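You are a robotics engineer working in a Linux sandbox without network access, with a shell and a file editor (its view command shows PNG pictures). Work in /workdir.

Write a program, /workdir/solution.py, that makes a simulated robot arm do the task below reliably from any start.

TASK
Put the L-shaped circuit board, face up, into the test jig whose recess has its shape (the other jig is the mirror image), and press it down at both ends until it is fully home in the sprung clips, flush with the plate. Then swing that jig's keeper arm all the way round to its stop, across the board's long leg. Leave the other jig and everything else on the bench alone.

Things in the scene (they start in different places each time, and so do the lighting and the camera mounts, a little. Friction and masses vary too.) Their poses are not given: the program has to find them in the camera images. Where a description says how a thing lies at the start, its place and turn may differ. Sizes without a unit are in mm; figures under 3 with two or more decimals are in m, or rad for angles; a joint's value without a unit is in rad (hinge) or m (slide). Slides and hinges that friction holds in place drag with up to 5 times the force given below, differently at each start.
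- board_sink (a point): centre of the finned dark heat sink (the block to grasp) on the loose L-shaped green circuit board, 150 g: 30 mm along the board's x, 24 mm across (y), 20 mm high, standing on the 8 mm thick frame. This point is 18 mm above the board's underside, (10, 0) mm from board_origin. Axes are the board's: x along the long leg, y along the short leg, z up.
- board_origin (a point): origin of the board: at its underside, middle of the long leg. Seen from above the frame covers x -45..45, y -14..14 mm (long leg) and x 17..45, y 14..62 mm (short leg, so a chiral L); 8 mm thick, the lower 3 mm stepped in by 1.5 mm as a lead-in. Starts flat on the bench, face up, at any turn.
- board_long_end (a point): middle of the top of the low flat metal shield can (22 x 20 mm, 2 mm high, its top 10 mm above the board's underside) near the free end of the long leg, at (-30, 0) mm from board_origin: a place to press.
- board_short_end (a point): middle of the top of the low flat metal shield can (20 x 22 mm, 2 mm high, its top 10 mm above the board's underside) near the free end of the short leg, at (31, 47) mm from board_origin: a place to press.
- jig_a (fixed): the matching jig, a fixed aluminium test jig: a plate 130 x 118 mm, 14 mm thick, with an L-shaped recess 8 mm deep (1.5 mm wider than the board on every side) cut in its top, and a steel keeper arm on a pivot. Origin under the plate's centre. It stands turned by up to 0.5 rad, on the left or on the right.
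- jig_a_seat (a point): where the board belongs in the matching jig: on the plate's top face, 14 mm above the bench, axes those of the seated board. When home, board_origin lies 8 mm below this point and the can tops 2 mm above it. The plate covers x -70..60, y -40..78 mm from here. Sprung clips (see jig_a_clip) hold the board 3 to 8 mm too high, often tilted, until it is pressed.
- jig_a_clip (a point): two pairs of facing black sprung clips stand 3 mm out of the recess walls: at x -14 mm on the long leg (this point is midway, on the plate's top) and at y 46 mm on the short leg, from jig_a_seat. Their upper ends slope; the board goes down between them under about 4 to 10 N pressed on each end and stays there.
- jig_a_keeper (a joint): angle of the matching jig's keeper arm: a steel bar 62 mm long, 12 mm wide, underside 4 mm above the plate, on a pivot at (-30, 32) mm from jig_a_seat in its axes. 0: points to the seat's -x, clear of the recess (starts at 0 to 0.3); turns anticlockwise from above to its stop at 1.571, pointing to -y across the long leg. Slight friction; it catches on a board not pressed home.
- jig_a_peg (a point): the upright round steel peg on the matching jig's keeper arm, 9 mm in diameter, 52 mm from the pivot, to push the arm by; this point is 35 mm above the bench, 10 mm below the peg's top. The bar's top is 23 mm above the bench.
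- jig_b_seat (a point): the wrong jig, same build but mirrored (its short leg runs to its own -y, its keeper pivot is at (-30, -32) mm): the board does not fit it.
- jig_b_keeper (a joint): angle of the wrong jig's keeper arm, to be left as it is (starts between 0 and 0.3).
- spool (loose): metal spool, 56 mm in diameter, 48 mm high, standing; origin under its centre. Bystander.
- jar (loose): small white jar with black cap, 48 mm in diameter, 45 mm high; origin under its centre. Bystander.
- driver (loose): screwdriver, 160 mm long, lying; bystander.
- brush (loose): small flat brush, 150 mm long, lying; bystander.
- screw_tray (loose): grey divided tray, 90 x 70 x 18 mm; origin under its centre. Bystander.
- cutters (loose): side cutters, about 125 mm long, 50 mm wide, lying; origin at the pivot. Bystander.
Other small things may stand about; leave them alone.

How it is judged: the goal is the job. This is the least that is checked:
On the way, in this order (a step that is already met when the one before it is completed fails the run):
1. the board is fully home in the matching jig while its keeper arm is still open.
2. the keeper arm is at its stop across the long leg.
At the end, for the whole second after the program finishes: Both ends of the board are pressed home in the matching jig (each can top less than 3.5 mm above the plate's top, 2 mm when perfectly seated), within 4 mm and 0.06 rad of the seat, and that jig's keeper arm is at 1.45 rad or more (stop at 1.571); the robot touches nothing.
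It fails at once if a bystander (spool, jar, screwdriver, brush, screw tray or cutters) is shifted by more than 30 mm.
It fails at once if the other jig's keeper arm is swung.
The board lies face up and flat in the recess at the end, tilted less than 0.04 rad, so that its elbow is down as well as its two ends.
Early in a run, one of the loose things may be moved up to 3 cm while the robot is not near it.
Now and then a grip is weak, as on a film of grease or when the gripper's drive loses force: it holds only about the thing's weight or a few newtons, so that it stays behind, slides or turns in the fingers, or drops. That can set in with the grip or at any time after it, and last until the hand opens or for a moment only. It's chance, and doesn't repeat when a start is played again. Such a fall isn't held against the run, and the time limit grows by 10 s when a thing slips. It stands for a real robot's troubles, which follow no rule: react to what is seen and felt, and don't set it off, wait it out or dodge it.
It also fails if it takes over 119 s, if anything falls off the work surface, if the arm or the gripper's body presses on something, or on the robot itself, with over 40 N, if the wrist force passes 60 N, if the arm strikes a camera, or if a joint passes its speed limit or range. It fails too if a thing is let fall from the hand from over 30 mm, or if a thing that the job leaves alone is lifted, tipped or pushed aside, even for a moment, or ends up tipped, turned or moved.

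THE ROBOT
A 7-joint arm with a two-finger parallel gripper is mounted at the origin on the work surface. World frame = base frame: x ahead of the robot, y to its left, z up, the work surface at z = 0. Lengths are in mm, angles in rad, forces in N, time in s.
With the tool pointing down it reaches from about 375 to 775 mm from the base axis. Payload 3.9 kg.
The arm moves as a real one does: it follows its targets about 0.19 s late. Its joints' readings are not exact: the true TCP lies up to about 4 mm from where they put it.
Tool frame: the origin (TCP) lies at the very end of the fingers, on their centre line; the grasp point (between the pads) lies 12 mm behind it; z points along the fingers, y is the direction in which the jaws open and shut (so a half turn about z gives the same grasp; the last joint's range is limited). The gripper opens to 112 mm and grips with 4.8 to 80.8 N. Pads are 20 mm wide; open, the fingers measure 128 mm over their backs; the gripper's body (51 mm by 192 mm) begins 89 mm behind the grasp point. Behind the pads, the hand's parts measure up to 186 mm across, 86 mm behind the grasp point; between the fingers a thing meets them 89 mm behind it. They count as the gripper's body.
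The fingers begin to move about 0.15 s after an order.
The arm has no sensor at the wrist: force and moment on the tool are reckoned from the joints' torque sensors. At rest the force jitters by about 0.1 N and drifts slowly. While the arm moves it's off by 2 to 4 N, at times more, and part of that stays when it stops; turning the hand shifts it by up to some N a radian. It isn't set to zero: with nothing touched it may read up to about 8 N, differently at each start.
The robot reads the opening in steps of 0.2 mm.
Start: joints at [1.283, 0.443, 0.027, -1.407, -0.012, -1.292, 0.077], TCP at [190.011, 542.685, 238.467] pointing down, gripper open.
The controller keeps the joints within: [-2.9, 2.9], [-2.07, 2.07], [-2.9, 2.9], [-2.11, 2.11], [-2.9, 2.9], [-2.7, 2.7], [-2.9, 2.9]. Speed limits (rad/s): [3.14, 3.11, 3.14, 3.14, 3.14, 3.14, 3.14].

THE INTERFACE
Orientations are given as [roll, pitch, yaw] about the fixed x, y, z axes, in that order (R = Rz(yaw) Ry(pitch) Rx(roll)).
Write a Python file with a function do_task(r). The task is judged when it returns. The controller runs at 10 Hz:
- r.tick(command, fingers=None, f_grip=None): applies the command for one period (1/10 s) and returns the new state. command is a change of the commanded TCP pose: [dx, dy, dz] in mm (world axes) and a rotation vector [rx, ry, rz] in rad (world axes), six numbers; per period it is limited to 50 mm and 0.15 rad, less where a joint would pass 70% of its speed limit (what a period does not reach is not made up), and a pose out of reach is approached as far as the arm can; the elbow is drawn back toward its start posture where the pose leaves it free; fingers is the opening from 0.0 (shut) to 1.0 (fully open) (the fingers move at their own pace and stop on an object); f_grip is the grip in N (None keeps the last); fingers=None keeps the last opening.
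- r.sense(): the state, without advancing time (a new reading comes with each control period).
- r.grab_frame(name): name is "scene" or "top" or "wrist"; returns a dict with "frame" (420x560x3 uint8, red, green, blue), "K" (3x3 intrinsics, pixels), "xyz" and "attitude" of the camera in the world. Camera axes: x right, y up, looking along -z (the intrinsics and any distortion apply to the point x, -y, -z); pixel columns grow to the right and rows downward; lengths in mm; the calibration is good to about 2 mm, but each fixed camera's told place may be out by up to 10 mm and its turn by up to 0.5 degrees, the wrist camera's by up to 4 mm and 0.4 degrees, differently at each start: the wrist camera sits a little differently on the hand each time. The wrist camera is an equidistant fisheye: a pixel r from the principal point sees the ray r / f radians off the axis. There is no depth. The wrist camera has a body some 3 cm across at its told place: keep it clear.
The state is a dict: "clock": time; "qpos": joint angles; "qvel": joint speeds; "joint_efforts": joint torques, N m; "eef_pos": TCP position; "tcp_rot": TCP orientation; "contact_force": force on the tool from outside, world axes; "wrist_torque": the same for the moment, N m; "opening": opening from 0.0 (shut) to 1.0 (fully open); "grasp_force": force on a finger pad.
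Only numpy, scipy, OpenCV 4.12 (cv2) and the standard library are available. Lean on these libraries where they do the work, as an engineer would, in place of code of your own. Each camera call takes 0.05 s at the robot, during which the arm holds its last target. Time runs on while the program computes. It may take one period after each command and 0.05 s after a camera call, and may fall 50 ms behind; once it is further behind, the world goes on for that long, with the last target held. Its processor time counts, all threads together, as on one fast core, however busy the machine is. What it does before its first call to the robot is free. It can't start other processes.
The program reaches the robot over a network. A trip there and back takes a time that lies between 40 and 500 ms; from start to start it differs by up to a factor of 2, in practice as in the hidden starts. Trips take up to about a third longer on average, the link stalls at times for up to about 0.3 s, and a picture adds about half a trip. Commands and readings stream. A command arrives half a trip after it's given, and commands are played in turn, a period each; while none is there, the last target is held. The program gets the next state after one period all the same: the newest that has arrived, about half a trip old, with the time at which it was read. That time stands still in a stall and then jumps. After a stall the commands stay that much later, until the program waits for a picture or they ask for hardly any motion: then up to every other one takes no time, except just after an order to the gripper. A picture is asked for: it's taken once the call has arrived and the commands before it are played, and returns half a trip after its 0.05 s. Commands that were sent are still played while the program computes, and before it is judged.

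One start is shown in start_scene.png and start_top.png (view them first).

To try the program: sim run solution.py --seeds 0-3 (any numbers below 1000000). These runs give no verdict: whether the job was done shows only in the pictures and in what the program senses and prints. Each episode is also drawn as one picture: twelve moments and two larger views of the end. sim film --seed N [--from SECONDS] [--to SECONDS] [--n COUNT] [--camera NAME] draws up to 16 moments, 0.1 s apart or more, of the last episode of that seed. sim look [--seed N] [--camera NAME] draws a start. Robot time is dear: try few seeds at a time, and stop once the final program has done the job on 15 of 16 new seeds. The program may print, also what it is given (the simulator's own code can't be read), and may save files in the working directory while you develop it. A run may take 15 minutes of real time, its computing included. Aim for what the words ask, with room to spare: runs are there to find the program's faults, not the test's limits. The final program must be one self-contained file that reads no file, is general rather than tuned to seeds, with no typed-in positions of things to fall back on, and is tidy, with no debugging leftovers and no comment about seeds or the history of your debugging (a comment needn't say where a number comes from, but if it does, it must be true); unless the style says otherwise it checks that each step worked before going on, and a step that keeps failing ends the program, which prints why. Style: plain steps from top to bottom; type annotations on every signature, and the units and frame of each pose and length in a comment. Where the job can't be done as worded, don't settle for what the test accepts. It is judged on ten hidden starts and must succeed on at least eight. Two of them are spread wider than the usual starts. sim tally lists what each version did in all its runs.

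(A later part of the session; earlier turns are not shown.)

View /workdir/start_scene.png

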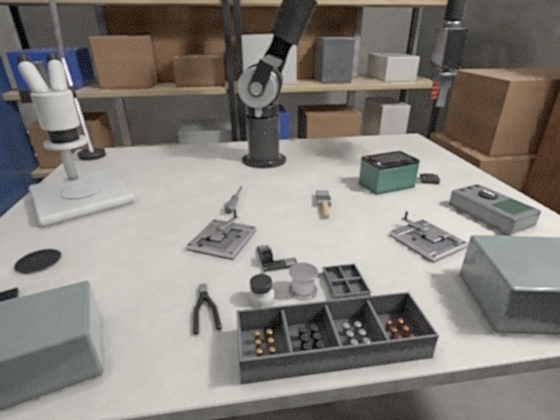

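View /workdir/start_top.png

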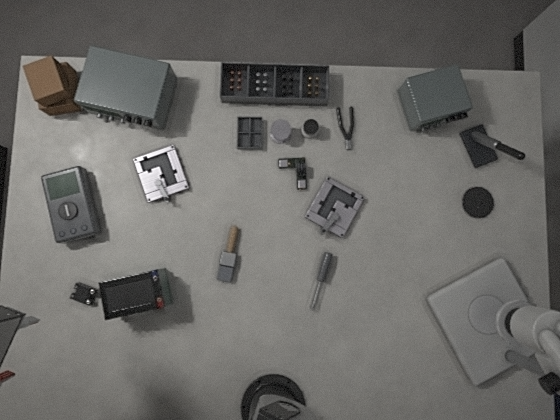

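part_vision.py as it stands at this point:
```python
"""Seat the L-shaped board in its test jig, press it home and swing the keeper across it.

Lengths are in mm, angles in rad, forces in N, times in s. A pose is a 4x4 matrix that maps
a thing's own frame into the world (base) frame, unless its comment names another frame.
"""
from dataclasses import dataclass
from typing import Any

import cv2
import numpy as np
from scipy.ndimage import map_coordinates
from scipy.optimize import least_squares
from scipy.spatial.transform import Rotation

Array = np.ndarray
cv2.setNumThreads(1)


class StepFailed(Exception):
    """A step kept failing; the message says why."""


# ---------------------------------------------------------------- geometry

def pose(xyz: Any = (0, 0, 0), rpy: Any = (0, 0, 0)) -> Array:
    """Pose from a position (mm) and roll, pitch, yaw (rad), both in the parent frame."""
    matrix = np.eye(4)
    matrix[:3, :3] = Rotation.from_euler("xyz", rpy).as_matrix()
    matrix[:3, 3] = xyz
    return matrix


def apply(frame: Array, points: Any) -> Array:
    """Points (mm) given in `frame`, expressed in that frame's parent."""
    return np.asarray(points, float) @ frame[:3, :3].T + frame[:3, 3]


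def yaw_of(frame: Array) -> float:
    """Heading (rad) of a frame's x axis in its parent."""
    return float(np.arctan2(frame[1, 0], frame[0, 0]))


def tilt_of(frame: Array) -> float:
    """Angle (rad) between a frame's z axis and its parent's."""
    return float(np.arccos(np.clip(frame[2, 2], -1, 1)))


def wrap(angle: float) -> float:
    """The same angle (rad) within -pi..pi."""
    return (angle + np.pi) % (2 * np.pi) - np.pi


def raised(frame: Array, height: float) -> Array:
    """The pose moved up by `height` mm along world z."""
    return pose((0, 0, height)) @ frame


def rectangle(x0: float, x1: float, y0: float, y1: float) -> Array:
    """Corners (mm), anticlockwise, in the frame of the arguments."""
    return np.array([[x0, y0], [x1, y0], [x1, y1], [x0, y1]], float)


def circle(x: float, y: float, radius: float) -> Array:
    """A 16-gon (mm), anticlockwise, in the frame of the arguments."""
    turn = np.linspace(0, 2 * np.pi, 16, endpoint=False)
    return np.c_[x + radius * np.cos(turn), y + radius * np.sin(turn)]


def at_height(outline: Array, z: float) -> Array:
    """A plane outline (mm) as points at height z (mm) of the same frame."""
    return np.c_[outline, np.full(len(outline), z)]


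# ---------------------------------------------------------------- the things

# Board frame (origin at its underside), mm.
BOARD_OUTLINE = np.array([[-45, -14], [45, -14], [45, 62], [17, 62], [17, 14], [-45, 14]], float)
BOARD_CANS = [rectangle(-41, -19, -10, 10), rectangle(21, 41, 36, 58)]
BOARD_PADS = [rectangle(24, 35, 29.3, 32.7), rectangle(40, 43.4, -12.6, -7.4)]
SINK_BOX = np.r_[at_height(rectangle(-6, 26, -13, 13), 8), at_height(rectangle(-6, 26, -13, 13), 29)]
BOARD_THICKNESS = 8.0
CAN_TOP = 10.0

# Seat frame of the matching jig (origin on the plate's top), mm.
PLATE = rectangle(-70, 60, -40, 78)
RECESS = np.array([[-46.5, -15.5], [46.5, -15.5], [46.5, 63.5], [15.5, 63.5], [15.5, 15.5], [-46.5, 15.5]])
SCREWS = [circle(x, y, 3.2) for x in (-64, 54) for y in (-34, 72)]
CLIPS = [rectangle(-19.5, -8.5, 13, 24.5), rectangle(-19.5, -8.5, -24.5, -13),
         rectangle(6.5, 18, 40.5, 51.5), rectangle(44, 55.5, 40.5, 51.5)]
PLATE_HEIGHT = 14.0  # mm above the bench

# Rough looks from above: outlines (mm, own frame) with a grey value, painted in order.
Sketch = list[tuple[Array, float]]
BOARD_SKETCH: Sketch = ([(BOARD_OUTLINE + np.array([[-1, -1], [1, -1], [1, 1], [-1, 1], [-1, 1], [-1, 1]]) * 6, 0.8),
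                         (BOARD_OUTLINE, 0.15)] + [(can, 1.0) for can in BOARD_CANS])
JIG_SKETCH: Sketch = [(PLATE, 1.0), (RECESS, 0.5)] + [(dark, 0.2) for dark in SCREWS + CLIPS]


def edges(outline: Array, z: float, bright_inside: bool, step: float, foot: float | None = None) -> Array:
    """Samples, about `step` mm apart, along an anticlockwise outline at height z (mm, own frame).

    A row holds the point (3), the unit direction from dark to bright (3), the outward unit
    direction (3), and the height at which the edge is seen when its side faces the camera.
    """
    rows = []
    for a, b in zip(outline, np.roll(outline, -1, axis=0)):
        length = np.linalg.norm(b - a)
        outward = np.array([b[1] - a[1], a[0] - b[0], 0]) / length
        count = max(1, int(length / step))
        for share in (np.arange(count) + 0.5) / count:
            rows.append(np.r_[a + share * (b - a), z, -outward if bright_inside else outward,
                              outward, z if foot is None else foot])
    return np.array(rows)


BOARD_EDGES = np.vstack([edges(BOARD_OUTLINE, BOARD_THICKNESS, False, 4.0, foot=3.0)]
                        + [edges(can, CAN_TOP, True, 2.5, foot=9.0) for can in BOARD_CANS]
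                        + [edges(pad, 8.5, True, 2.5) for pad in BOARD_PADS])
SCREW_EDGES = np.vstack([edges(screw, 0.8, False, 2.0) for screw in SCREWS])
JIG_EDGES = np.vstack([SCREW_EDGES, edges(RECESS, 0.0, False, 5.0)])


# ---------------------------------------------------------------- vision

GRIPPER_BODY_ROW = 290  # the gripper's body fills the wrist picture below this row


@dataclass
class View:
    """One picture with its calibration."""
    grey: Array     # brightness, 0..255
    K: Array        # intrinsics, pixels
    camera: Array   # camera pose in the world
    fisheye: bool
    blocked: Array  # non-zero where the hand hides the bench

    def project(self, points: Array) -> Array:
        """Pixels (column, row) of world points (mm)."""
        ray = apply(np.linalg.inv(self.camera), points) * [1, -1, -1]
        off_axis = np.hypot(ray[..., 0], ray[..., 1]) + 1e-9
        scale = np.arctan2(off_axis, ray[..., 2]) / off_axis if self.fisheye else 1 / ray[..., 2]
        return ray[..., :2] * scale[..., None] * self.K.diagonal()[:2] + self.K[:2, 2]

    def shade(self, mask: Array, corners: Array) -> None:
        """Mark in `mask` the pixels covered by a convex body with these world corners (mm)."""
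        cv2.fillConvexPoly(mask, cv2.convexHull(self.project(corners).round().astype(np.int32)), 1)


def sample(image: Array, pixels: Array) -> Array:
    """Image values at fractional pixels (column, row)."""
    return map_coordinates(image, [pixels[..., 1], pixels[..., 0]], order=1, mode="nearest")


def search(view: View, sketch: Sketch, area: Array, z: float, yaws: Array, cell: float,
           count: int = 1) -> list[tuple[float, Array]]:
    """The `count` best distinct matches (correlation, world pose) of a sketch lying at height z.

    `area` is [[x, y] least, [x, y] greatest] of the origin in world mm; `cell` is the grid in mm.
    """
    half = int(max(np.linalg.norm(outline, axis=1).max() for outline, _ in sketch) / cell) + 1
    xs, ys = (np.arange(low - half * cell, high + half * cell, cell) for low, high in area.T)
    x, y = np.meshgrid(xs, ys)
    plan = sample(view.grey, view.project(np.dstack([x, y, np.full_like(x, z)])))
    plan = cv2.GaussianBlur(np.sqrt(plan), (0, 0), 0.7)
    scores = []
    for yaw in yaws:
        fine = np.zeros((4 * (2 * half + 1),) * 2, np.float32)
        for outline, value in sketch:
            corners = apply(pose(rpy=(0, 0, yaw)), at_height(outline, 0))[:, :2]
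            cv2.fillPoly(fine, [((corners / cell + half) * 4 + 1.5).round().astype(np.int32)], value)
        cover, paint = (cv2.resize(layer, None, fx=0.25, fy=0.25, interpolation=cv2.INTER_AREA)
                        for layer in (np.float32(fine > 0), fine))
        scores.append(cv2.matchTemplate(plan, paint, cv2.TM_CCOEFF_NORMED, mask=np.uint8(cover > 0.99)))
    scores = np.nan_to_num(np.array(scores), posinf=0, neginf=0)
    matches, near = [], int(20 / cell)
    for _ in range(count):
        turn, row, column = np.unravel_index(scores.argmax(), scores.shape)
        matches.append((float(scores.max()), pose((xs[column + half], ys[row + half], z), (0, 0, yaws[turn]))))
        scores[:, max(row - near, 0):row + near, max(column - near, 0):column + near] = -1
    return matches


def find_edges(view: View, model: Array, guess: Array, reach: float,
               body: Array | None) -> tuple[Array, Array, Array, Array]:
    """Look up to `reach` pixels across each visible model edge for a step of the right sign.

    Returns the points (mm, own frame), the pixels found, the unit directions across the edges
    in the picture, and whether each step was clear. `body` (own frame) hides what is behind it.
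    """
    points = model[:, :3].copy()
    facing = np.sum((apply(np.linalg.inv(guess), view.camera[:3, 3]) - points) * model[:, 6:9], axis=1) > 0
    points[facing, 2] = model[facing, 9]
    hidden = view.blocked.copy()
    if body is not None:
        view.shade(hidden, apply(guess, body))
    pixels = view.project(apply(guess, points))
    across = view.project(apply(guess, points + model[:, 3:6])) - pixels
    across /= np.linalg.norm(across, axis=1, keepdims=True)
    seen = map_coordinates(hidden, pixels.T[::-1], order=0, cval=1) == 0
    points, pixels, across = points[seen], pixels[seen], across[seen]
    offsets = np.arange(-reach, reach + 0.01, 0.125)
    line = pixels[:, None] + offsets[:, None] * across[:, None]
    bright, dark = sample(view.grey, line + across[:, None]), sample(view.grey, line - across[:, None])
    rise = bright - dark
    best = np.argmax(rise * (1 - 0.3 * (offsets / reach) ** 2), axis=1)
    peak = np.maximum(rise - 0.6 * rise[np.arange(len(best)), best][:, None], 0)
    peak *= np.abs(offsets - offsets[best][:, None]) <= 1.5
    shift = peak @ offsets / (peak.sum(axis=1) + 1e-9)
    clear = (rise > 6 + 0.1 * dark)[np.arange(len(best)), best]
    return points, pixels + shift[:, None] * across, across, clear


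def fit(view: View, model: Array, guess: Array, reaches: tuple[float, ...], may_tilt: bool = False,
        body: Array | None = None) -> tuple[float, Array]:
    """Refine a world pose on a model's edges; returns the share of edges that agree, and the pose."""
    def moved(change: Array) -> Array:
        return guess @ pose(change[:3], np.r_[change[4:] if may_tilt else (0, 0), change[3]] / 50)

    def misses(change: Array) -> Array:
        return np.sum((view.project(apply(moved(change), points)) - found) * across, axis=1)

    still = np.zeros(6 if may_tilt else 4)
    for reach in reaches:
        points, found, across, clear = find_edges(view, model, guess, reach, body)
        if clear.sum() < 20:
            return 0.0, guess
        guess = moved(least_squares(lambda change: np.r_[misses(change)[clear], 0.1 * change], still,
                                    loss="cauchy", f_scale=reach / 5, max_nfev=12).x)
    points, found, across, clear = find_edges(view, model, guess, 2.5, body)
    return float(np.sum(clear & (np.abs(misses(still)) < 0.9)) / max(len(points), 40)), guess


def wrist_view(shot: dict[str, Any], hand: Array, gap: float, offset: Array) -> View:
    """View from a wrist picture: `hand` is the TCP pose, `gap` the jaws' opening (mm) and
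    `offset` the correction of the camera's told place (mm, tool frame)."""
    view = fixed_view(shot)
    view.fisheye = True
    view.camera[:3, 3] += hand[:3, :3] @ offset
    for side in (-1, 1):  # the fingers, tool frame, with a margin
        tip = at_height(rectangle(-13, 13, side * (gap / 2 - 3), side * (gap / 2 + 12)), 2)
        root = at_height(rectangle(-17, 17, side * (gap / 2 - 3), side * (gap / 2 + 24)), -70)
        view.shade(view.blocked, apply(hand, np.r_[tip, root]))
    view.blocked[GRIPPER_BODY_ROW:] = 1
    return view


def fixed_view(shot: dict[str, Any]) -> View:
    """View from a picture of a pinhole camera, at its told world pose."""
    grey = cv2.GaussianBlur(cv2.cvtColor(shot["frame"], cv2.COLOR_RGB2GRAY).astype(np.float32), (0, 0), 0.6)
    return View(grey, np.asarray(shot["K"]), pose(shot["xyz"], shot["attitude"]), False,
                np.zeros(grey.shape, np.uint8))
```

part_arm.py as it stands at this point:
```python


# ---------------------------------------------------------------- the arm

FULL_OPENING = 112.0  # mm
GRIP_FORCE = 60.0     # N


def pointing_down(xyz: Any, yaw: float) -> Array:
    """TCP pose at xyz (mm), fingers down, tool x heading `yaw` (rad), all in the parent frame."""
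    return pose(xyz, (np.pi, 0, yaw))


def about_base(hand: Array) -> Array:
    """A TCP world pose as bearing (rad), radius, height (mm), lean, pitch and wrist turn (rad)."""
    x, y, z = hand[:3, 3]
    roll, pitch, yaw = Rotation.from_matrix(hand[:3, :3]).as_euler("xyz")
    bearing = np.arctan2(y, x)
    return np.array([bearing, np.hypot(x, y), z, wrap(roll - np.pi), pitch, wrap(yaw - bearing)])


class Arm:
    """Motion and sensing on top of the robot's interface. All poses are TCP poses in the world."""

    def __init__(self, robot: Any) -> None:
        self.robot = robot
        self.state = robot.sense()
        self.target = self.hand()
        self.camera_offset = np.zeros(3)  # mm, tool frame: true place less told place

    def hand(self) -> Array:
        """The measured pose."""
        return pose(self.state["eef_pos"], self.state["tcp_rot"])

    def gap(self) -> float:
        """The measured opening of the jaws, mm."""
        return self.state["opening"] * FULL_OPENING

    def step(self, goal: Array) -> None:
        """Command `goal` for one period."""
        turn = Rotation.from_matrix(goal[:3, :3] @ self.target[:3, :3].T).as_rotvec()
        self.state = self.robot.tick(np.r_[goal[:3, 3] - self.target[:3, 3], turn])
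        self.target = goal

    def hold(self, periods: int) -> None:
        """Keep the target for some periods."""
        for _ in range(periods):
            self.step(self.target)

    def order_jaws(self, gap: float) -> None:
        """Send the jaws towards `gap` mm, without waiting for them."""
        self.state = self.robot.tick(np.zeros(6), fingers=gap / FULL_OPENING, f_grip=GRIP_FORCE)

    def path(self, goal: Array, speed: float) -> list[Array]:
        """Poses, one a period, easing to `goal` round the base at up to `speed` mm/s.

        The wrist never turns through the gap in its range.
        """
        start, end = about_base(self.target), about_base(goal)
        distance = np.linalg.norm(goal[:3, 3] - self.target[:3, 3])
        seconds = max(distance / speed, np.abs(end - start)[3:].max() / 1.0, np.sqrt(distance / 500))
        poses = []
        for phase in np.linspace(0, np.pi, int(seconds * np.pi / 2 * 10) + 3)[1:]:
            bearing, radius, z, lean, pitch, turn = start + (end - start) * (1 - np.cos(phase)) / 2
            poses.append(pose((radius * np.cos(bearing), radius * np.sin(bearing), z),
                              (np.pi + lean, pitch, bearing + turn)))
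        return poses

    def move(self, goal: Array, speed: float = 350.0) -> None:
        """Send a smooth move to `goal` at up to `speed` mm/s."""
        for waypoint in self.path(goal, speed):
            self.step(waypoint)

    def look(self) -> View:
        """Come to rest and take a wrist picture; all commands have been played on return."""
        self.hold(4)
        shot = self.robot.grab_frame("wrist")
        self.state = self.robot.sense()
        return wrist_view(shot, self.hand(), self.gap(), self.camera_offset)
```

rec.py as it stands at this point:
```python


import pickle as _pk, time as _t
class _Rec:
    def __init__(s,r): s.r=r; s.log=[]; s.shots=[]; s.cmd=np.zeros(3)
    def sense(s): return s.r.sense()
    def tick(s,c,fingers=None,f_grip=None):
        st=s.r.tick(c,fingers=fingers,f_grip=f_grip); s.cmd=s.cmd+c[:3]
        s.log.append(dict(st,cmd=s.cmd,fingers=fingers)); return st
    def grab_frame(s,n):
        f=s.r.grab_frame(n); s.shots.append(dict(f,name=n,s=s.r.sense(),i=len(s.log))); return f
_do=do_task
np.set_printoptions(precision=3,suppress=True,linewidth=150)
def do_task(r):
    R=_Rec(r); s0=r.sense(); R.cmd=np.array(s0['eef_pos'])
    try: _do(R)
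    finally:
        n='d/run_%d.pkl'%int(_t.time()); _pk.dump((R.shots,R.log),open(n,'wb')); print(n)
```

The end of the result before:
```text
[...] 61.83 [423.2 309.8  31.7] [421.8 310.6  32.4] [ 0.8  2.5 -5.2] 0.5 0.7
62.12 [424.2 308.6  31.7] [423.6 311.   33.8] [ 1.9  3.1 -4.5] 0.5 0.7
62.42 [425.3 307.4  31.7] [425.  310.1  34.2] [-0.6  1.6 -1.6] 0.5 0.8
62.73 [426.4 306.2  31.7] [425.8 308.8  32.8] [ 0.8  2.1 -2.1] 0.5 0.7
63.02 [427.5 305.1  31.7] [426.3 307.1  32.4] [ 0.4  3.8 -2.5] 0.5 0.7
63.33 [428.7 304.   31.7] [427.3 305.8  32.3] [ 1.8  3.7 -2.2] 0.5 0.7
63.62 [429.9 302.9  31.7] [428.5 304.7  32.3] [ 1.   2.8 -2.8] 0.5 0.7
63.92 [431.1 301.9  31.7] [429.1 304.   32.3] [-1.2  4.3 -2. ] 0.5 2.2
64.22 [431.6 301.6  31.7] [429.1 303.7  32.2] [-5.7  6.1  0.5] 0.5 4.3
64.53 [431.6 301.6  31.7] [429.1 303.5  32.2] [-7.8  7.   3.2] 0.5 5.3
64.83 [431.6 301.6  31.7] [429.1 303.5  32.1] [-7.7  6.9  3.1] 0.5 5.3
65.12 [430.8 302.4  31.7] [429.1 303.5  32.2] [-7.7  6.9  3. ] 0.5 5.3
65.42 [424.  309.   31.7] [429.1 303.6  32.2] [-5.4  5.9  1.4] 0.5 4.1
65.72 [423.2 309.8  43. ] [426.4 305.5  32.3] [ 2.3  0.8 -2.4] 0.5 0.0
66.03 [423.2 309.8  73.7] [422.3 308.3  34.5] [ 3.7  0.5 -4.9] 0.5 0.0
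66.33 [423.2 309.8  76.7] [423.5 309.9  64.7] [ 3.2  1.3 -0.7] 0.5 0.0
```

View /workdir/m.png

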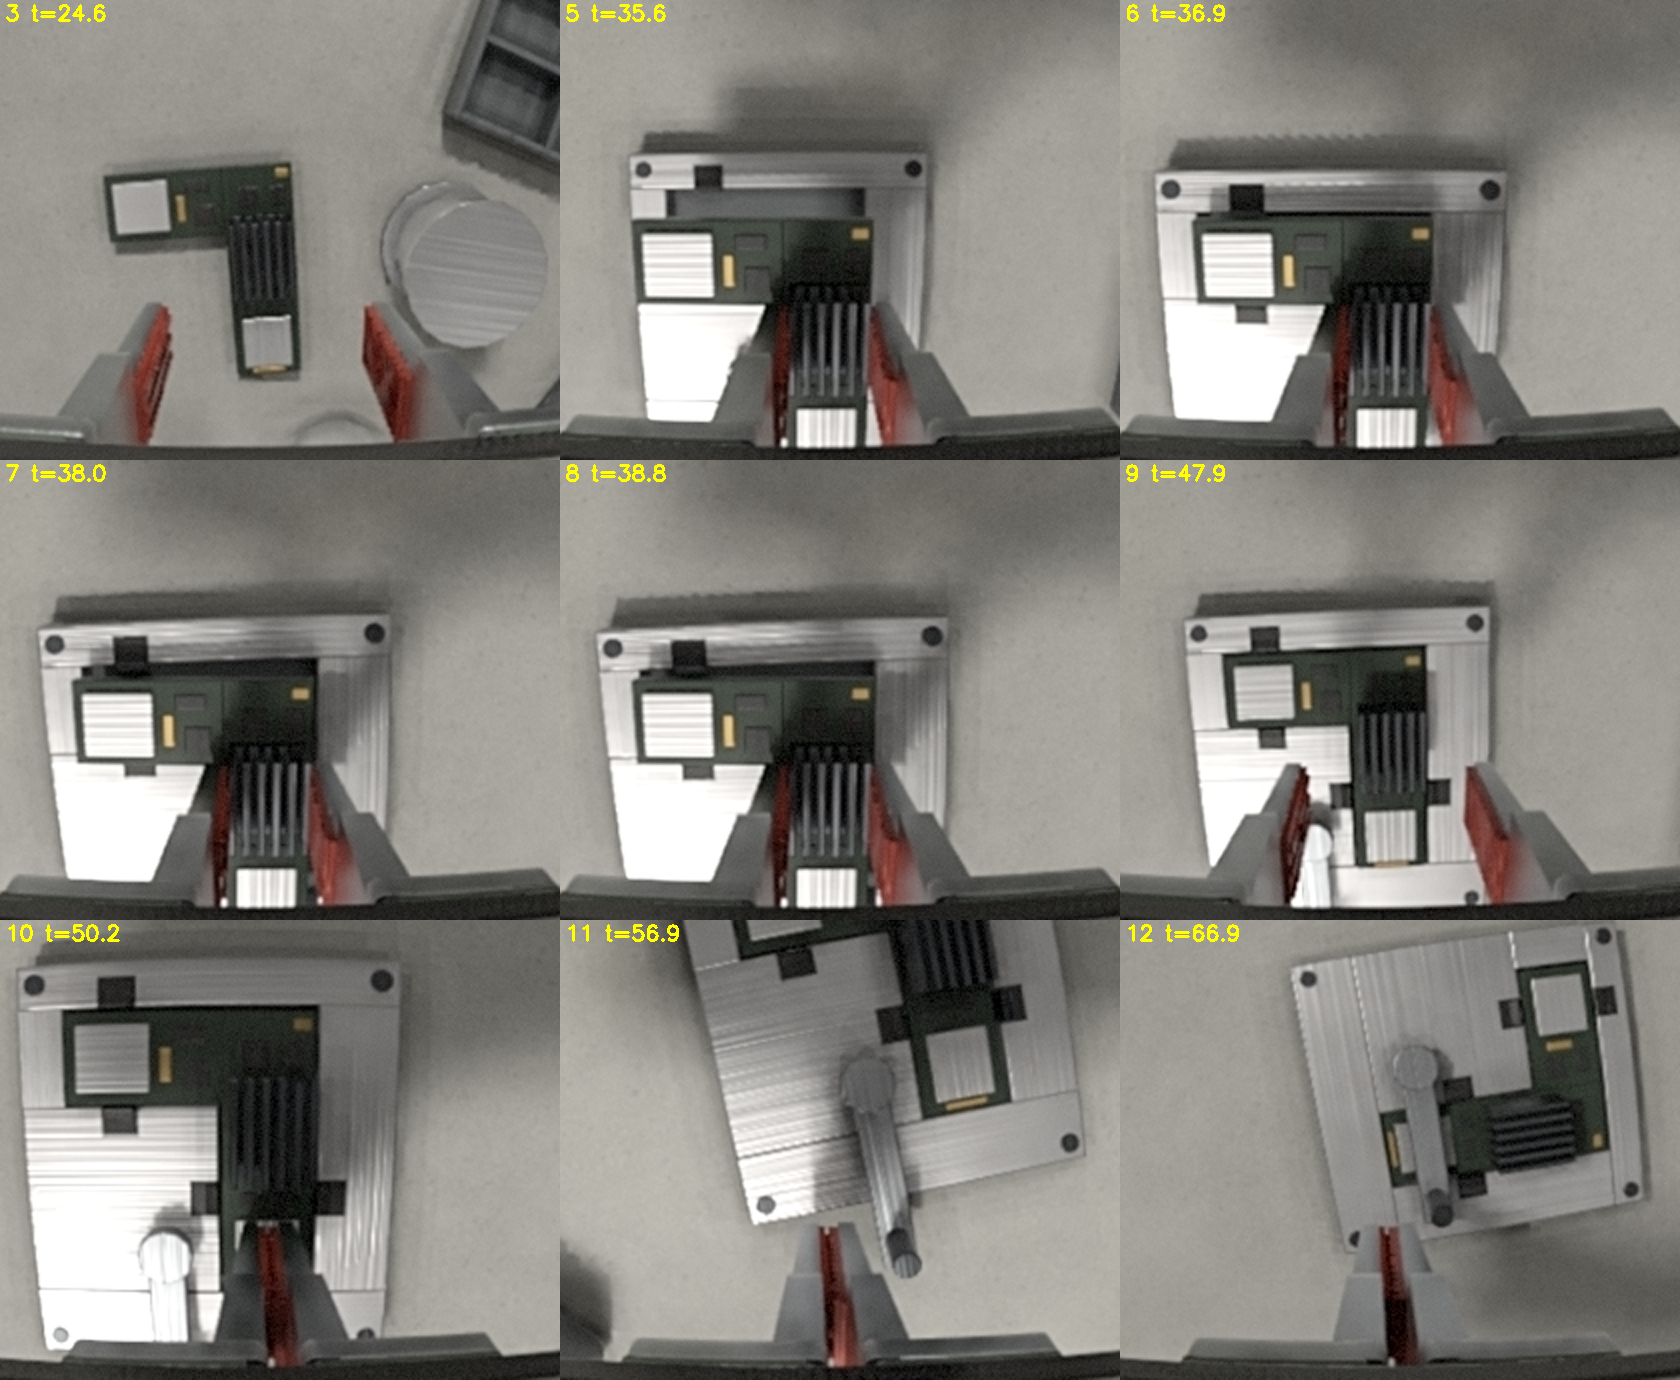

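```bash
cd /workdir; python3 - <<'E'
s=open('part_vision.py').read()
s=s.replace("    view.blocked[GRIPPER_BODY_ROW:] = 1\n","    view.blocked[int(view.project(apply(hand, GRIPPER_BODY_EDGE))[1]):] = 1\n")
s=s.replace("GRIPPER_BODY_ROW = 290  # the gripper's body fills the wrist picture below this row","GRIPPER_BODY_EDGE = (25.5, 0, -101)  # mm, tool frame: the body fills the wrist picture below it")
open('part_vision.py','w').write(s)
E
cat > tv2.py <<'E'
from part_vision import *
import pickle,time
np.set_printoptions(precision=3,suppress=True,linewidth=150)
def p6(T): return np.r_[T[:3,3],Rotation.from_matrix(T[:3,:3]).as_euler('xyz')]
sh,log=pickle.load(open('d/run_1799221451.pkl','rb')); w=[s for s in sh if s['name']=='wrist']
off=np.array([2.55,-.9,0]); MARKS=np.vstack([edges(can, CAN_TOP, True, 2.5, foot=9.0) for can in BOARD_CANS]+ [edges(pad, 8.5, True, 2.) for pad in BOARD_PADS])
inh=pose((-10.7,-.3,14),(np.pi,0,.009))
seat=pose((476.6,302.8,14.4),(0,0,-.469))
for i in (3,5,6,7,8,9,10):
    f=w[i];s=f['s'];H=pose(s['eef_pos'],s['tcp_rot']);v=wrist_view(f,H,s['opening']*112,off)
    g=pose((674.945,-39.75,0.465),(0,0,2.256)) if i==3 else H@inh if i<9 else raised(seat,-8)
    for tl in (True,False):
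        q,b=fit(v,MARKS,g,(8,4,2.5),tl,SINK_BOX); print(i,round(q,2),p6(np.linalg.inv(g)@b))
    pts,found,ac,cl=find_edges(v,MARKS,b,2.5,SINK_BOX); res=np.sum((found-v.project(apply(b,pts)))*ac,1)
    out=[]
    for k,(R) in enumerate(BOARD_CANS+BOARD_PADS):
        lo,hi=R.min(0),R.max(0); ins=np.all((pts[:,:2]>=lo-.01)&(pts[:,:2]<=hi+.01),1)
        out.append([ (round(float(np.median(res[m])),2) if m.any() else None) for m in [ins&(abs(pts[:,a]-c[a])<.01) for a in (0,1) for c in (lo,hi)]])
    print('    ',out)
sh,_=pickle.load(open('d/p1.pkl','rb'))
o=pickle.load(open(__import__('glob').glob('d/p0*')[0],'rb'))
cv2.imwrite('m.png',np.hstack([cv2.resize(o[n]['frame'][...,::-1],None,fx=1.6,fy=1.6) for n in('top','scene')]))
E
python3 tv2.py
```

View /workdir/m.png

```text
3 0.91 [ 0.397  0.209  0.66   0.034  0.019 -0.002]
3 0.94 [ 0.574 -0.099  1.281  0.     0.    -0.001]
     [[-1.8, -0.34, -0.06, -0.04], [-0.23, -0.58, -0.05, -0.05], [-0.04, 0.46, 0.22, 0.19], [-0.56, 0.64, 0.7, 0.08]]
5 0.98 [-0.142 -0.108  0.29   0.003 -0.006  0.002]
5 0.98 [-0.2   -0.129  0.251  0.     0.     0.004]
     [[None, -0.1, -0.42, None], [-0.19, -0.24, -0.06, -0.06], [0.18, 1.3, 0.54, 0.35], [-0.22, 0.47, 0.33, 0.08]]
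6 0.98 [ 0.739 -0.056  1.451  0.006 -0.007 -0.   ]
6 0.98 [ 0.721 -0.135  1.507  0.     0.     0.003]
     [[None, -0.11, -0.32, None], [-0.19, -0.24, -0.09, -0.09], [0.17, 1.33, 0.53, 0.34], [-0.25, 0.6, 0.3, 0.12]]
7 0.98 [ 0.204 -0.359  0.476  0.    -0.011  0.001]
7 0.98 [ 0.121 -0.369  0.424  0.     0.     0.004]
     [[None, -0.13, -0.28, None], [-0.19, -0.21, -0.05, -0.07], [0.18, 1.32, 0.59, 0.32], [-0.32, 0.64, -0.03, 0.06]]
8 0.98 [ 0.67  -0.697  0.729 -0.005 -0.012  0.003]
8 0.98 [ 0.506 -0.617  0.48  -0.     0.     0.004]
     [[None, -0.11, -0.19, None], [-0.17, -0.22, -0.04, -0.05], [0.17, 1.32, 0.62, 0.32], [-0.34, 0.72, 0.25, 0.1]]
9 1.0 [-0.206 -0.312  4.397  0.029 -0.015 -0.011]
9 0.99 [-0.54  -0.404  3.713  0.     0.    -0.004]
     [[0.35, 0.04, -0.12, -0.18], [-0.35, -0.47, -0.19, -0.27], [-0.06, 0.93, 0.15, 0.3], [-0.25, 0.23, 0.08, -0.2]]
10 0.98 [-1.031  0.948  1.906  0.1    0.02  -0.018]
10 0.94 [-0.695 -0.368  6.852  0.     0.    -0.018]
     [[None, None, None, None], [-0.2, -0.38, -0.19, 0.03], [0.08, 1.15, 0.39, 0.0], [0.06, 0.15, 1.79, -1.83]]
```

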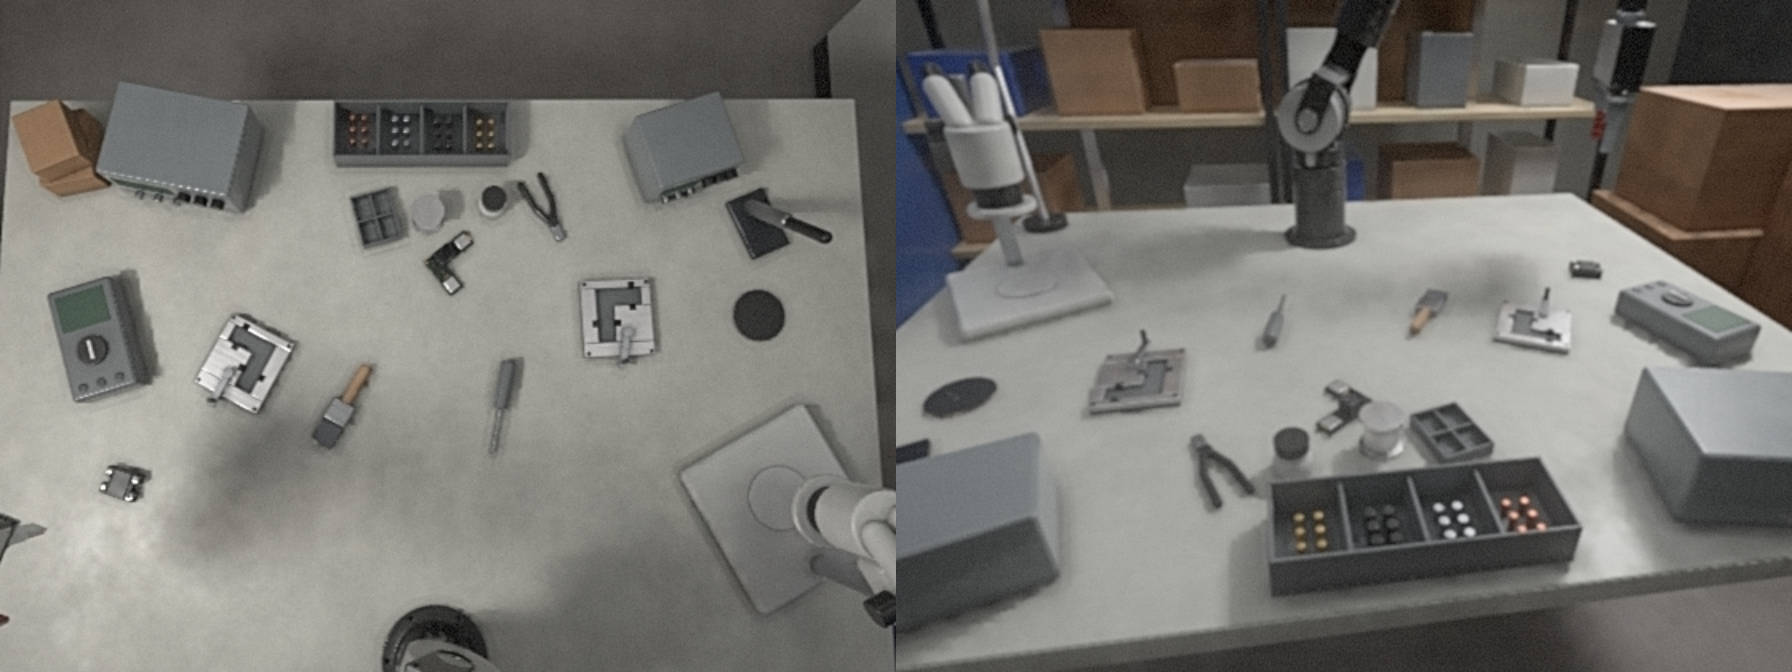

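```bash
cd /workdir; cat > tv3.py <<'E'
from part_vision import *
import pickle,glob
o=pickle.load(open(glob.glob('d/p0*')[0],'rb'));a,b=fixed_view(o['top']),fixed_view(o['scene'])
for u,v in [((224,195),(1644-896,368)),((656,190),(1037-896,433))]:
    r=least_squares(lambda p:np.r_[a.project(p)-np.array(u)/1.6,b.project(p)-np.array(v)/1.6],[700,0,50.]);print(r.x,r.fun)
E
python3 tv3.py
```

```text
[747.22047689 327.01370354 111.13484578] [ 1.2557328   0.68110642  1.01443957 -0.20770276]
[ 757.67845011 -366.75096438   93.32620224] [ 2.25401775 -0.58601208  1.41598076  0.24595806]
```

```bash
cd /workdir; python3 - <<'E'
s=open('part_vision.py').read()
s=s.replace("[rectangle(24, 35, 29.3, 32.7), rectangle(40, 43.4, -12.6, -7.4)]","[rectangle(24, 34, 29.5, 32.5), rectangle(40, 43, -12.5, -7.5)]")
a=s.index("BOARD_EDGES ="); b=s.index("# ---------------------------------------------------------------- vision")
s=s[:a]+'''# The cans and gold pads look the same whatever lies under the board, unlike its outline.
BOARD_EDGES = np.vstack([edges(can, CAN_TOP, True, 2.5, foot=9.0) for can in BOARD_CANS]
                        + [edges(pad, 8.5, True, 2.0) for pad in BOARD_PADS])
JIG_EDGES = np.vstack([edges(screw, 0.8, False, 2.0) for screw in SCREWS] + [edges(RECESS, 0.0, False, 5.0)])


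'''+s[b:]
s=s.replace("from dataclasses import","from collections import deque\nfrom dataclasses import")
s=s.replace("PLATE_HEIGHT = 14.0  # mm above the bench\n","""KEEPER_PIVOT = (-30, 32, 0)
BARE_PLATE = (-8, 60, 0)  # a free spot to touch
PLATE_HEIGHT = 14.0       # mm above the bench
KEEPER_STOP = 1.571       # rad
PEG_ORBIT = 52.0          # mm from the pivot
""")
s=s.replace("CAN_TOP = 10.0\n","""CAN_TOP = 10.0
GRASP_POINT = (10, 0, 15)  # where the fingertips go, either side of the heat sink
PRESS_POINTS = {"long end": (-30, 0, CAN_TOP), "short end": (31, 47, CAN_TOP), "heat sink": (12, 0, 28)}
""")
s+='''

def fit_board(view: View, guesses: list[Array]) -> Array | None:
    """The board's world pose, refined from the best of some guesses, or None if none fits."""
    fits = [fit(view, BOARD_EDGES, guess, (8, 6, 4, 2.5), True, SINK_BOX) for guess in guesses]
    share, board = max(fits, key=lambda result: result[0])
    level_share, level = fit(view, BOARD_EDGES, pose(board[:3, 3], (0, 0, yaw_of(board))), (4, 2.5), False, SINK_BOX)
    if tilt_of(board) < 0.06 or level_share > share:  # a slight tilt is within the fit's noise
        share, board = level_share, level
    return board if share > 0.7 else None


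def around(frame: Array, distance: float) -> Array:
    """The search area (world mm) reaching `distance` mm each way from a world pose."""
    return frame[:2, 3] + np.array([[-distance], [distance]])
'''
open('part_vision.py','w').write(s)

s=open('part_arm.py').read()
s=s.replace("""        self.target = self.hand()
        self.camera""","""        self.recent = deque([self.state], maxlen=4)  # the last distinct readings
        self.target = self.hand()
        self.parked = self.hand()  # out of the top camera's way
        self.camera""",1)
a=s.index("    def step(")
s=s[:a]+'''    def force(self) -> Array:
        """The measured force on the tool, N, world axes; it has an unknown offset."""
        return np.asarray(self.state["contact_force"])

    def is_still(self) -> bool:
        """Whether the TCP has stood still over the last readings."""
        return bool(np.ptp([state["eef_pos"] for state in self.recent], axis=0).max() < 0.25)

    def step(self, goal: Array, gap: float | None = None) -> None:
        """Command `goal`, and an opening of `gap` mm if given, for one period."""
        turn = Rotation.from_matrix(goal[:3, :3] @ self.target[:3, :3].T).as_rotvec()
        self.state = self.robot.tick(np.r_[goal[:3, 3] - self.target[:3, 3], turn],
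                                     fingers=None if gap is None else gap / FULL_OPENING, f_grip=GRIP_FORCE)
        self.target = goal
        if self.state["clock"] > self.recent[-1]["clock"]:
            self.recent.append(self.state)

    def settle(self) -> None:
        """Wait until the arm, touching nothing, has come to rest at its target."""
        for period in range(25):
            self.step(self.target)
            if period >= 3 and self.is_still() and np.linalg.norm((self.hand() - self.target)[:3, 3]) < 3:
                return
        self.target = self.hand()  # the controller fell short of the commands and won't make it up

    def order_jaws(self, gap: float) -> None:
        """Send the jaws towards `gap` mm, without waiting for them."""
        self.step(self.target, gap)

    def set_jaws(self, gap: float) -> None:
        """Move the jaws to `gap` mm, or until they have closed on something."""
        self.order_jaws(gap)
        for _ in range(25):
            if abs(self.gap() - gap) < 2 or (gap == 0 and self.state["grasp_force"] > GRIP_FORCE / 2):
                return
            self.step(self.target)

    def path(self, goal: Array, speed: float) -> list[Array]:
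        """Poses, one a period, easing to `goal` round the base at up to `speed` mm/s.

        The wrist never turns through the gap in its range.
        """
        start = about_base(self.target)
        change = about_base(goal) - start
        turn = max(np.abs(change[3:]).max(), abs(change[0] + change[5]))
        seconds = max(np.linalg.norm((goal - self.target)[:3, 3]) / speed, turn / TURN_SPEED)
        progress = np.convolve(np.ones(int(seconds * 10) + 1), np.hanning(7)[1:-1]).cumsum()
        poses = []
        for share in progress / progress[-1]:
            bearing, radius, z, lean, pitch, wrist = start + change * share
            poses.append(pose((radius * np.cos(bearing), radius * np.sin(bearing), z),
                              (np.pi + lean, pitch, bearing + wrist)))
        return poses

    def move(self, goal: Array, speed: float = 300.0) -> None:
        """Send a smooth move to `goal` at up to `speed` mm/s."""
        for waypoint in self.path(goal, speed):
            self.step(waypoint)

    def rise(self, z: float) -> None:
        """Go straight up to world height z (mm), unless already there."""
        if z > self.target[2, 3] + 1:
            self.move(raised(self.target, z - self.target[2, 3]), 150)

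    def press(self, force: float, travel: float) -> float | None:
        """From rest, go down until stopped by `force` N, then ease off.

        Returns the TCP's world height (mm) at the stop, or None if `travel` mm met nothing.
        The arm gives like a spring, so keeping the target a set lead below the measured height
        bounds the force however late the readings are.
        """
        unloaded = self.force()[2]
        bottom = self.hand()[2, 3] - travel
        lead = 0.7 + force / ARM_STIFFNESS
        stop = None
        for _ in range(150):
            z, missing = self.hand()[2, 3], force - (self.force()[2] - unloaded)
            if z < bottom:
                break
            if self.is_still() and missing <= 0:
                stop = z
                break
            if self.is_still() and lead < 7:
                lead += 0.04 + (0.02 * missing if missing < force / 2 else 0)
            drop = np.clip(self.target[2, 3] - (z - lead), 0, 0.8) if missing > 0 else 0
            self.step(raised(self.target, -drop))
        self.step(raised(self.target, self.hand()[2, 3] - self.target[2, 3]))
        return stop

    def look(self) -> View:
        """Come to rest and take a wrist picture."""
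        self.settle()
        shot = self.robot.grab_frame("wrist")
        self.state = self.robot.sense()
        return wrist_view(shot, self.hand(), self.gap(), self.camera_offset)
'''
s=s.replace("GRIP_FORCE = 60.0     # N\n","GRIP_FORCE = 60.0     # N\nTURN_SPEED = 1.2      # rad/s\nARM_STIFFNESS = 9.0   # N/mm, vertical, roughly\n")
open('part_arm.py','w').write(s)
E
cat > part_task.py <<'E'


# ---------------------------------------------------------------- the steps

WORK_AREA = np.array([[300.0, -520.0], [830.0, 520.0]])  # world mm: the part of the bench searched
ANY_YAW = np.arange(-np.pi, np.pi, 0.12)                 # rad
JIG_YAWS = np.arange(-0.96, 0.97, 0.08)                  # rad
TRAVEL_HEIGHT = 76.0   # world mm of the TCP: a held board clears the bystanders and the pegs
HIGH_TRAVEL = 140.0    # world mm of the TCP: the fingers clear the bench instruments too
EMPTY_GAP = 12.0       # mm: jaws closer than this hold nothing


def survey_jigs(top: View) -> list[Array]:
    """Rough world poses of the likeliest seats in the top picture, best first."""
    return [seat for _, seat in search(top, JIG_SKETCH, WORK_AREA, PLATE_HEIGHT, JIG_YAWS, 2.5, count=3)]


def survey_board(top: View) -> Array:
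    """Rough world pose of the board in the top picture."""
    return raised(search(top, BOARD_SKETCH, WORK_AREA, BOARD_THICKNESS, ANY_YAW, 2.5)[0][1], -BOARD_THICKNESS)


def sight_jig(arm: Arm, guess: Array) -> Array | None:
    """World pose of the seat from a wrist picture, or None if the matching jig isn't near `guess`."""
    view = arm.look()
    yaws = yaw_of(guess) + np.arange(-0.15, 0.16, 0.05)
    rough = search(view, JIG_SKETCH, around(guess, 40), PLATE_HEIGHT, yaws, 2.0)[0][1]
    share, seat = fit(view, JIG_EDGES, rough, (6, 4, 2.5))
    return seat if share > 0.6 else None


def measure_jig(arm: Arm, guesses: list[Array]) -> Array:
    """World pose of the matching jig's seat, seen twice with the hand a quarter turn apart.

    The jig stays put, so the two sightings differ by the error in the camera's told place,
    which turns with the hand; that error is solved for and corrected from here on.
    """
    arm.order_jaws(0)
    for guess in guesses:
        viewpoint = guess @ pointing_down((-5, -15, TRAVEL_HEIGHT - PLATE_HEIGHT), np.pi / 2)
        arm.rise(HIGH_TRAVEL)
        arm.move(raised(viewpoint, HIGH_TRAVEL - TRAVEL_HEIGHT))
        arm.move(viewpoint)
        first, first_hand = sight_jig(arm, guess), arm.hand()
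        if first is None:
            continue
        arm.move(first @ pointing_down((-35, 20, TRAVEL_HEIGHT - PLATE_HEIGHT), 0))
        second, second_hand = sight_jig(arm, first), arm.hand()
        if second is None:
            continue
        arm.camera_offset[:2] = np.linalg.solve((first_hand - second_hand)[:2, :2], (second - first)[:2, 3])
        return pose(second_hand[:3, :3] @ arm.camera_offset) @ second
    raise StepFailed("the matching jig was not found")


def touch_plate(arm: Arm, seat: Array) -> Array:
    """Feel the plate's height; corrects the camera's height and returns the seat's world pose."""
    spot = pointing_down(apply(seat, BARE_PLATE), 0)
    arm.move(raised(spot, 42))
    arm.move(raised(spot, 7), 120)
    arm.settle()
    z = arm.press(12, 16)
    if z is None:
        raise StepFailed("the jig's plate was not felt where it was seen")
    arm.camera_offset[2] = seat[2, 3] - z
    return raised(seat, z - seat[2, 3])


def choose_grasp(board: Array) -> tuple[Array, float]:
    """The TCP's world pose for a grasp on the heat sink, and the sink's width (mm) between the jaws."""
    across = board @ pointing_down(GRASP_POINT, 0)
    if abs(about_base(across)[5]) < 2.65:
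        return across, 24.0
    return board @ pointing_down(GRASP_POINT, np.pi / 2), 30.0  # the wrist can't turn that far


def find_board(arm: Arm, guess: Array) -> Array:
    """World pose of the loose board, from a wrist picture taken over the world pose `guess`."""
    for _ in range(4):
        arm.rise(TRAVEL_HEIGHT)
        arm.order_jaws(80)
        viewpoint = pointing_down((*apply(guess, (10, 15, 0))[:2], TRAVEL_HEIGHT), yaw_of(choose_grasp(guess)[0]))
        viewpoint = viewpoint @ pose((-35, 0, 0))  # keeps the board out from behind the hand
        if arm.target[2, 3] > HIGH_TRAVEL:
            arm.move(raised(viewpoint, HIGH_TRAVEL - TRAVEL_HEIGHT))
        arm.move(viewpoint)
        view = arm.look()
        matches = search(view, BOARD_SKETCH, around(guess, 100), BOARD_THICKNESS, ANY_YAW, 2.0, count=3)
        board = fit_board(view, [guess] + [raised(match, -BOARD_THICKNESS) for _, match in matches])
        if board is None:
            arm.rise(HIGH_TRAVEL)
            arm.move(arm.parked)
            arm.settle()
            guess = survey_board(fixed_view(arm.robot.grab_frame("top")))
        elif np.linalg.norm((board - guess)[:2, 3]) > 60:
            guess = board
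        else:
            return board
    raise StepFailed("the board was not found lying face up")


def pick_up(arm: Arm, board: Array) -> Array:
    """Close on the heat sink of the board at this world pose; returns its pose in the tool frame."""
    grasp, width = choose_grasp(board)
    arm.order_jaws(width + 15)
    arm.move(grasp @ pose((0, 0, -45)))
    arm.move(grasp, 100)
    arm.settle()
    arm.set_jaws(0)
    return np.linalg.inv(grasp) @ board


def carry(arm: Arm, goal: Array, speed: float) -> bool:
    """Move the TCP to a world pose at up to `speed` mm/s; stops and is False if the jaws run empty."""
    for waypoint in arm.path(goal, speed):
        if arm.gap() < EMPTY_GAP:
            return False
        arm.step(waypoint)
    return True


def sight_held_board(arm: Arm, held: Array) -> Array | None:
    """The board's pose in the tool frame, seen afresh: it may have slid or turned from `held`."""
    view = arm.look()
    if arm.gap() < EMPTY_GAP:
        return None
    slips = [pose((0, 0, slide), (0, turn, 0)) for slide in (0, 7) for turn in (0, -0.25, 0.25)]
    board = fit_board(view, [arm.hand() @ slip @ held for slip in slips])
    return None if board is None else np.linalg.inv(arm.hand()) @ board


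def let_go(arm: Arm) -> None:
    """Open the jaws just clear of the heat sink."""
    arm.set_jaws(max(arm.gap(), 24) + 14)


def put_back(arm: Arm, grasp: Array) -> None:
    """Set a badly held board down where it was taken; `grasp` is the TCP's world pose there."""
    arm.rise(TRAVEL_HEIGHT)
    carry(arm, raised(grasp, TRAVEL_HEIGHT - grasp[2, 3]), 200)
    carry(arm, raised(grasp, 25), 60)
    arm.settle()
    if arm.gap() >= EMPTY_GAP:
        arm.press(12, 27)
        let_go(arm)


def bring_to_jig(arm: Arm, board: Array, seat: Array) -> Array:
    """One try at taking the board into the recess; returns the world pose at which to look for it next."""
    held = pick_up(arm, board)
    grasp = arm.target
    lift = TRAVEL_HEIGHT - GRASP_POINT[2]  # world height of the carried board
    over_jig = raised(seat, lift - seat[2, 3]) @ np.linalg.inv(held)
    if carry(arm, raised(grasp, max(lift - board[2, 3], 0)), 120) and carry(arm, over_jig, 220):
        for _ in range(6):
            seen = sight_held_board(arm, held)
            if seen is None:
                break
            held = seen
            error = np.linalg.inv(raised(seat, 5)) @ arm.hand() @ held  # seat axes, from 5 mm above the plate
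            aligned = raised(seat, 5) @ np.linalg.inv(held) @ np.linalg.inv(arm.hand()) @ arm.target
            if np.hypot(*error[:2, 3]) > 0.9 or error[2, 3] > 4 or abs(yaw_of(error)) > 0.012 or tilt_of(error) > 0.06:
                carry(arm, aligned, 100)
                continue
            z = arm.press(24, error[2, 3] + 5 + BOARD_THICKNESS + 4)
            if z is None or z - arm.hand()[2, 3] + (arm.hand() @ held)[2, 3] < seat[2, 3] - 3:
                let_go(arm)
                return raised(seat, -BOARD_THICKNESS)
            print("The board caught on the rim; lifting it to line it up again.")
            carry(arm, aligned, 60)
    if arm.gap() < EMPTY_GAP:
        print("The board slipped out of the fingers.")
        below = arm.hand() @ held
        return pose((*below[:2, 3], 0), (0, 0, yaw_of(below)))
    print("The board is badly held; setting it down to grasp it again.")
    put_back(arm, grasp)
    return board


def lies_in_recess(board: Array, seat: Array) -> bool:
    """Whether the board (world pose) lies over the seat (world pose), home or still on the clips."""
    error = np.linalg.inv(seat) @ board
    return bool(np.hypot(*error[:2, 3]) < 2.8 and abs(yaw_of(error)) < 0.05 and error[2, 3] < 2
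                and tilt_of(error) < 0.2)


def load_jig(arm: Arm, guess: Array, seat: Array) -> Array:
    """Get the board from near the world pose `guess` into the recess; returns its world pose there."""
    board = find_board(arm, guess)
    for _ in range(4):
        board = find_board(arm, bring_to_jig(arm, board, seat))
        if lies_in_recess(board, seat):
            return board
    raise StepFailed("the board would not go into the recess")


def press_home(arm: Arm, board: Array, seat: Array) -> None:
    """Press both ends, then the heat sink for the elbow, until each is felt at its seated height."""
    arm.order_jaws(0)
    for force in (18, 24, 30):
        proud = {}
        for name, point in PRESS_POINTS.items():
            spot = pointing_down(apply(raised(seat, -BOARD_THICKNESS), point), 0)
            clearance = 4 + max(apply(board, point)[2] - spot[2, 3], 0)
            arm.rise(seat[2, 3] + 36)
            arm.move(raised(spot, seat[2, 3] + 36 - spot[2, 3]))
            arm.set_jaws(0)
            arm.move(raised(spot, clearance), 120)
            arm.settle()
            z = arm.press(force, clearance + 4)
            if z is None:
                raise StepFailed(f"the board's {name} was not felt in the jig")
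            proud[name] = round(float(z - spot[2, 3]), 1)
        print(f"Heights above home, mm: {proud}")
        if max(proud.values()) < 1.0:
            return
    raise StepFailed("the board would not go fully home")


def swing_keeper(arm: Arm, seat: Array) -> None:
    """Push the keeper's peg round to the stop with the back of the closed fingers."""
    pivot = seat @ pose(KEEPER_PIVOT)
    standoff = 12.5  # mm from the TCP to the peg's axis: a finger's thickness and the peg's radius

    def pushing(angle: float) -> Array:
        """The TCP's world pose that has the keeper at `angle` rad."""
        return pivot @ pose(rpy=(0, 0, angle)) @ pointing_down((-PEG_ORBIT, standoff, 18), 0)

    def reached() -> float:
        """The keeper angle (rad) that the measured TCP stands for."""
        x, y, _ = apply(np.linalg.inv(pivot), arm.hand()[:3, 3])
        return float(np.arctan2(-y, -x) + np.arctan2(standoff, PEG_ORBIT))

    for overshoot in (0.05, 0.09):  # rad of target beyond the stop, taken up by the arm's give
        angle = -0.2
        arm.rise(seat[2, 3] + 48)
        arm.move(raised(pushing(angle), 30))
        arm.move(pushing(angle), 100)
        arm.settle()
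        unloaded = arm.force()
        for _ in range(200):
            at_end = angle >= KEEPER_STOP + overshoot and arm.is_still()
            if at_end or np.linalg.norm(arm.force() - unloaded) > 28:
                break
            pace = 0.04 if angle < KEEPER_STOP - 0.15 else 0.02
            angle = max(angle, min(angle + pace, reached() + 0.25, KEEPER_STOP + overshoot))
            arm.step(pushing(angle))
        final, loaded = reached(), arm.force()
        arm.move(pushing(final - 0.15), 60)
        arm.settle()
        push = float((arm.force() - loaded) @ -pushing(final)[:3, 1]) * -1
        print(f"Keeper pushed to {final:.2f} rad with {push:.0f} N.")
        arm.rise(TRAVEL_HEIGHT)
        if final > KEEPER_STOP - 0.06 and push > 3:
            return
    raise StepFailed("the keeper did not reach its stop")


def do_task(r: Any) -> None:
    """Do the whole job with the robot `r`."""
    arm = Arm(r)
    try:
        top = fixed_view(r.grab_frame("top"))
        seat = measure_jig(arm, survey_jigs(top))
        seat = touch_plate(arm, seat)
        board = load_jig(arm, survey_board(top), seat)
        press_home(arm, board, seat)
        swing_keeper(arm, seat)
        print("Done: the board is home and the keeper is at its stop.")
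    except StepFailed as failure:
        print(f"Stopped: {failure}.")
        arm.rise(TRAVEL_HEIGHT)
    arm.settle()
E
sed -i 's/push = float((arm.force() - loaded) @ -pushing(final)\[:3, 1\]) \* -1/push = float((arm.force() - loaded) @ pushing(final)[:3, 1])/' part_task.py
cat > rec.py <<'E'


import pickle as _pk, time as _t
class _Rec:
    def __init__(s,r): s.r=r; s.log=[]; s.shots=[]; s.cmd=np.zeros(3)
    def sense(s): return s.r.sense()
    def tick(s,c,fingers=None,f_grip=None):
        st=s.r.tick(c,fingers=fingers,f_grip=f_grip); s.cmd=s.cmd+c[:3]
        s.log.append(dict(st,cmd=s.cmd,fingers=fingers)); return st
    def grab_frame(s,n):
        f=s.r.grab_frame(n); s.shots.append(dict(f,name=n,s=s.r.sense(),i=len(s.log))); return f
_do=do_task; _G={}
np.set_printoptions(precision=2,suppress=True,linewidth=170)
def _p6(T): return np.r_[T[:3,3],Rotation.from_matrix(T[:3,:3]).as_euler('xyz')]
def _wrap(n):
    f=globals()[n]
    def g(*a,**k):
        o=f(*a,**k)
        if isinstance(a[0],Arm): _G['arm']=a[0]
        if n=='touch_plate': _G['seat']=o; print('   off',a[0].camera_offset)
        x=o
        if n=='sight_held_board' and o is not None: x=np.linalg.inv(_G['seat'])@a[0].hand()@o
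        if n=='load_jig': x=np.linalg.inv(_G['seat'])@o
        print('%5.1f'%_G['R'].r.sense()['clock'],n,_p6(x) if isinstance(x,np.ndarray) else x, 'best %.2f'%max(_G['q']) if _G['q'] else ''); _G['q']=[]
        return o
    globals()[n]=g
for _n in 'sight_jig touch_plate find_board sight_held_board load_jig'.split(): _wrap(_n)
_fit=fit
def fit(*a,**k):
    o=_fit(*a,**k); _G['q'].append(o[0]); return o
def do_task(r):
    R=_Rec(r); _G['R']=R; _G['q']=[]; s0=r.sense(); R.cmd=np.array(s0['eef_pos'])
    try: _do(R); R.grab_frame('wrist')
    finally:
        n='d/run_%d.pkl'%int(_t.time()*10); _pk.dump((R.shots,R.log),open(n,'wb')); print(n)
        _pk.dump((_G.get('seat'),_G['arm'].camera_offset),open(n+'.seat','wb'))
E
cat > mk.sh <<'E'
cat part_vision.py part_arm.py part_task.py > solution.py; cat solution.py rec.py > dev.py
E
sh mk.sh; sim run dev.py --seeds 1-2
```

```text
seed 1: ran (85.94 s, 2.28 s of it while the program computed)
  peaks (forces smoothed over 0.04 s; joint_speed as a share of its limit): {'wrist_N': 32.59, 'joint_speed': 0.37}
  printed:
      6.9 sight_jig [ 645.07 -231.35   14.53    0.      0.      0.46] best 0.97
     10.6 sight_jig [ 643.93 -226.59   14.43    0.      0.      0.46] best 0.97
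       off [ 1.79  2.93 -1.1 ]
     17.1 touch_plate [ 646.84 -228.41   15.54    0.      0.      0.46] 
     23.3 find_board [524.22  88.63   0.82   0.     0.    -2.82] best 1.00
     34.7 sight_held_board [ 0.89  1.26 45.37  0.    0.    0.  ] best 1.00
     37.9 sight_held_board [ 0.11 -0.1   5.    0.    0.    0.  ] best 1.00
     47.9 find_board [ 646.83 -228.64    8.41    0.      0.      0.46] best 0.94
     47.9 load_jig [-0.11 -0.19 -7.12  0.    0.   -0.  ] 
    Heights above home, mm: {'long end': 0.0, 'short end': 0.1, 'heat sink': 0.1}
    Keeper pushed to 1.56 rad with 8 N.
    Done: the board is home and the keeper is at its stop.
    d/run_17992217852.pkl
seed 2: ran (75.44 s, 2.29 s of it while the program computed)
  peaks (forces smoothed over 0.04 s; joint_speed as a share of its limit): {'wrist_N': 24.7, 'joint_speed': 0.35}
  printed:
      6.6 sight_jig [661.66 243.7   13.57   0.     0.    -0.4 ] best 0.93
     10.4 sight_jig [658.52 247.12  13.44   0.     0.    -0.4 ] best 0.95
       off [ 3.08 -1.15 -2.43]
     15.5 touch_plate [661.8  246.98  15.87   0.     0.    -0.4 ] 
     20.6 find_board [576.77 -20.55   2.     0.     0.    -2.92] best 0.95
     29.9 sight_held_board [ 0.39  0.85 45.33  0.    0.    0.01] best 1.00
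     32.8 sight_held_board [-0.1   0.23  4.31  0.    0.   -0.01] best 1.00
     42.3 find_board [661.98 247.4    8.61   0.     0.    -0.41] best 0.91
     42.3 load_jig [ 0.    0.45 -7.26  0.    0.   -0.01] 
    Heights above home, mm: {'long end': -0.2, 'short end': -0.0, 'heat sink': -0.1}
    Keeper pushed to 1.57 rad with 18 N.
    Done: the board is home and the keeper is at its stop.
    d/run_17992217809.pkl
seed 1 drawn, picture: /workdir/pics/film_5_1.png
seed 2 drawn, picture: /workdir/pics/film_5_2.png
2 run
```

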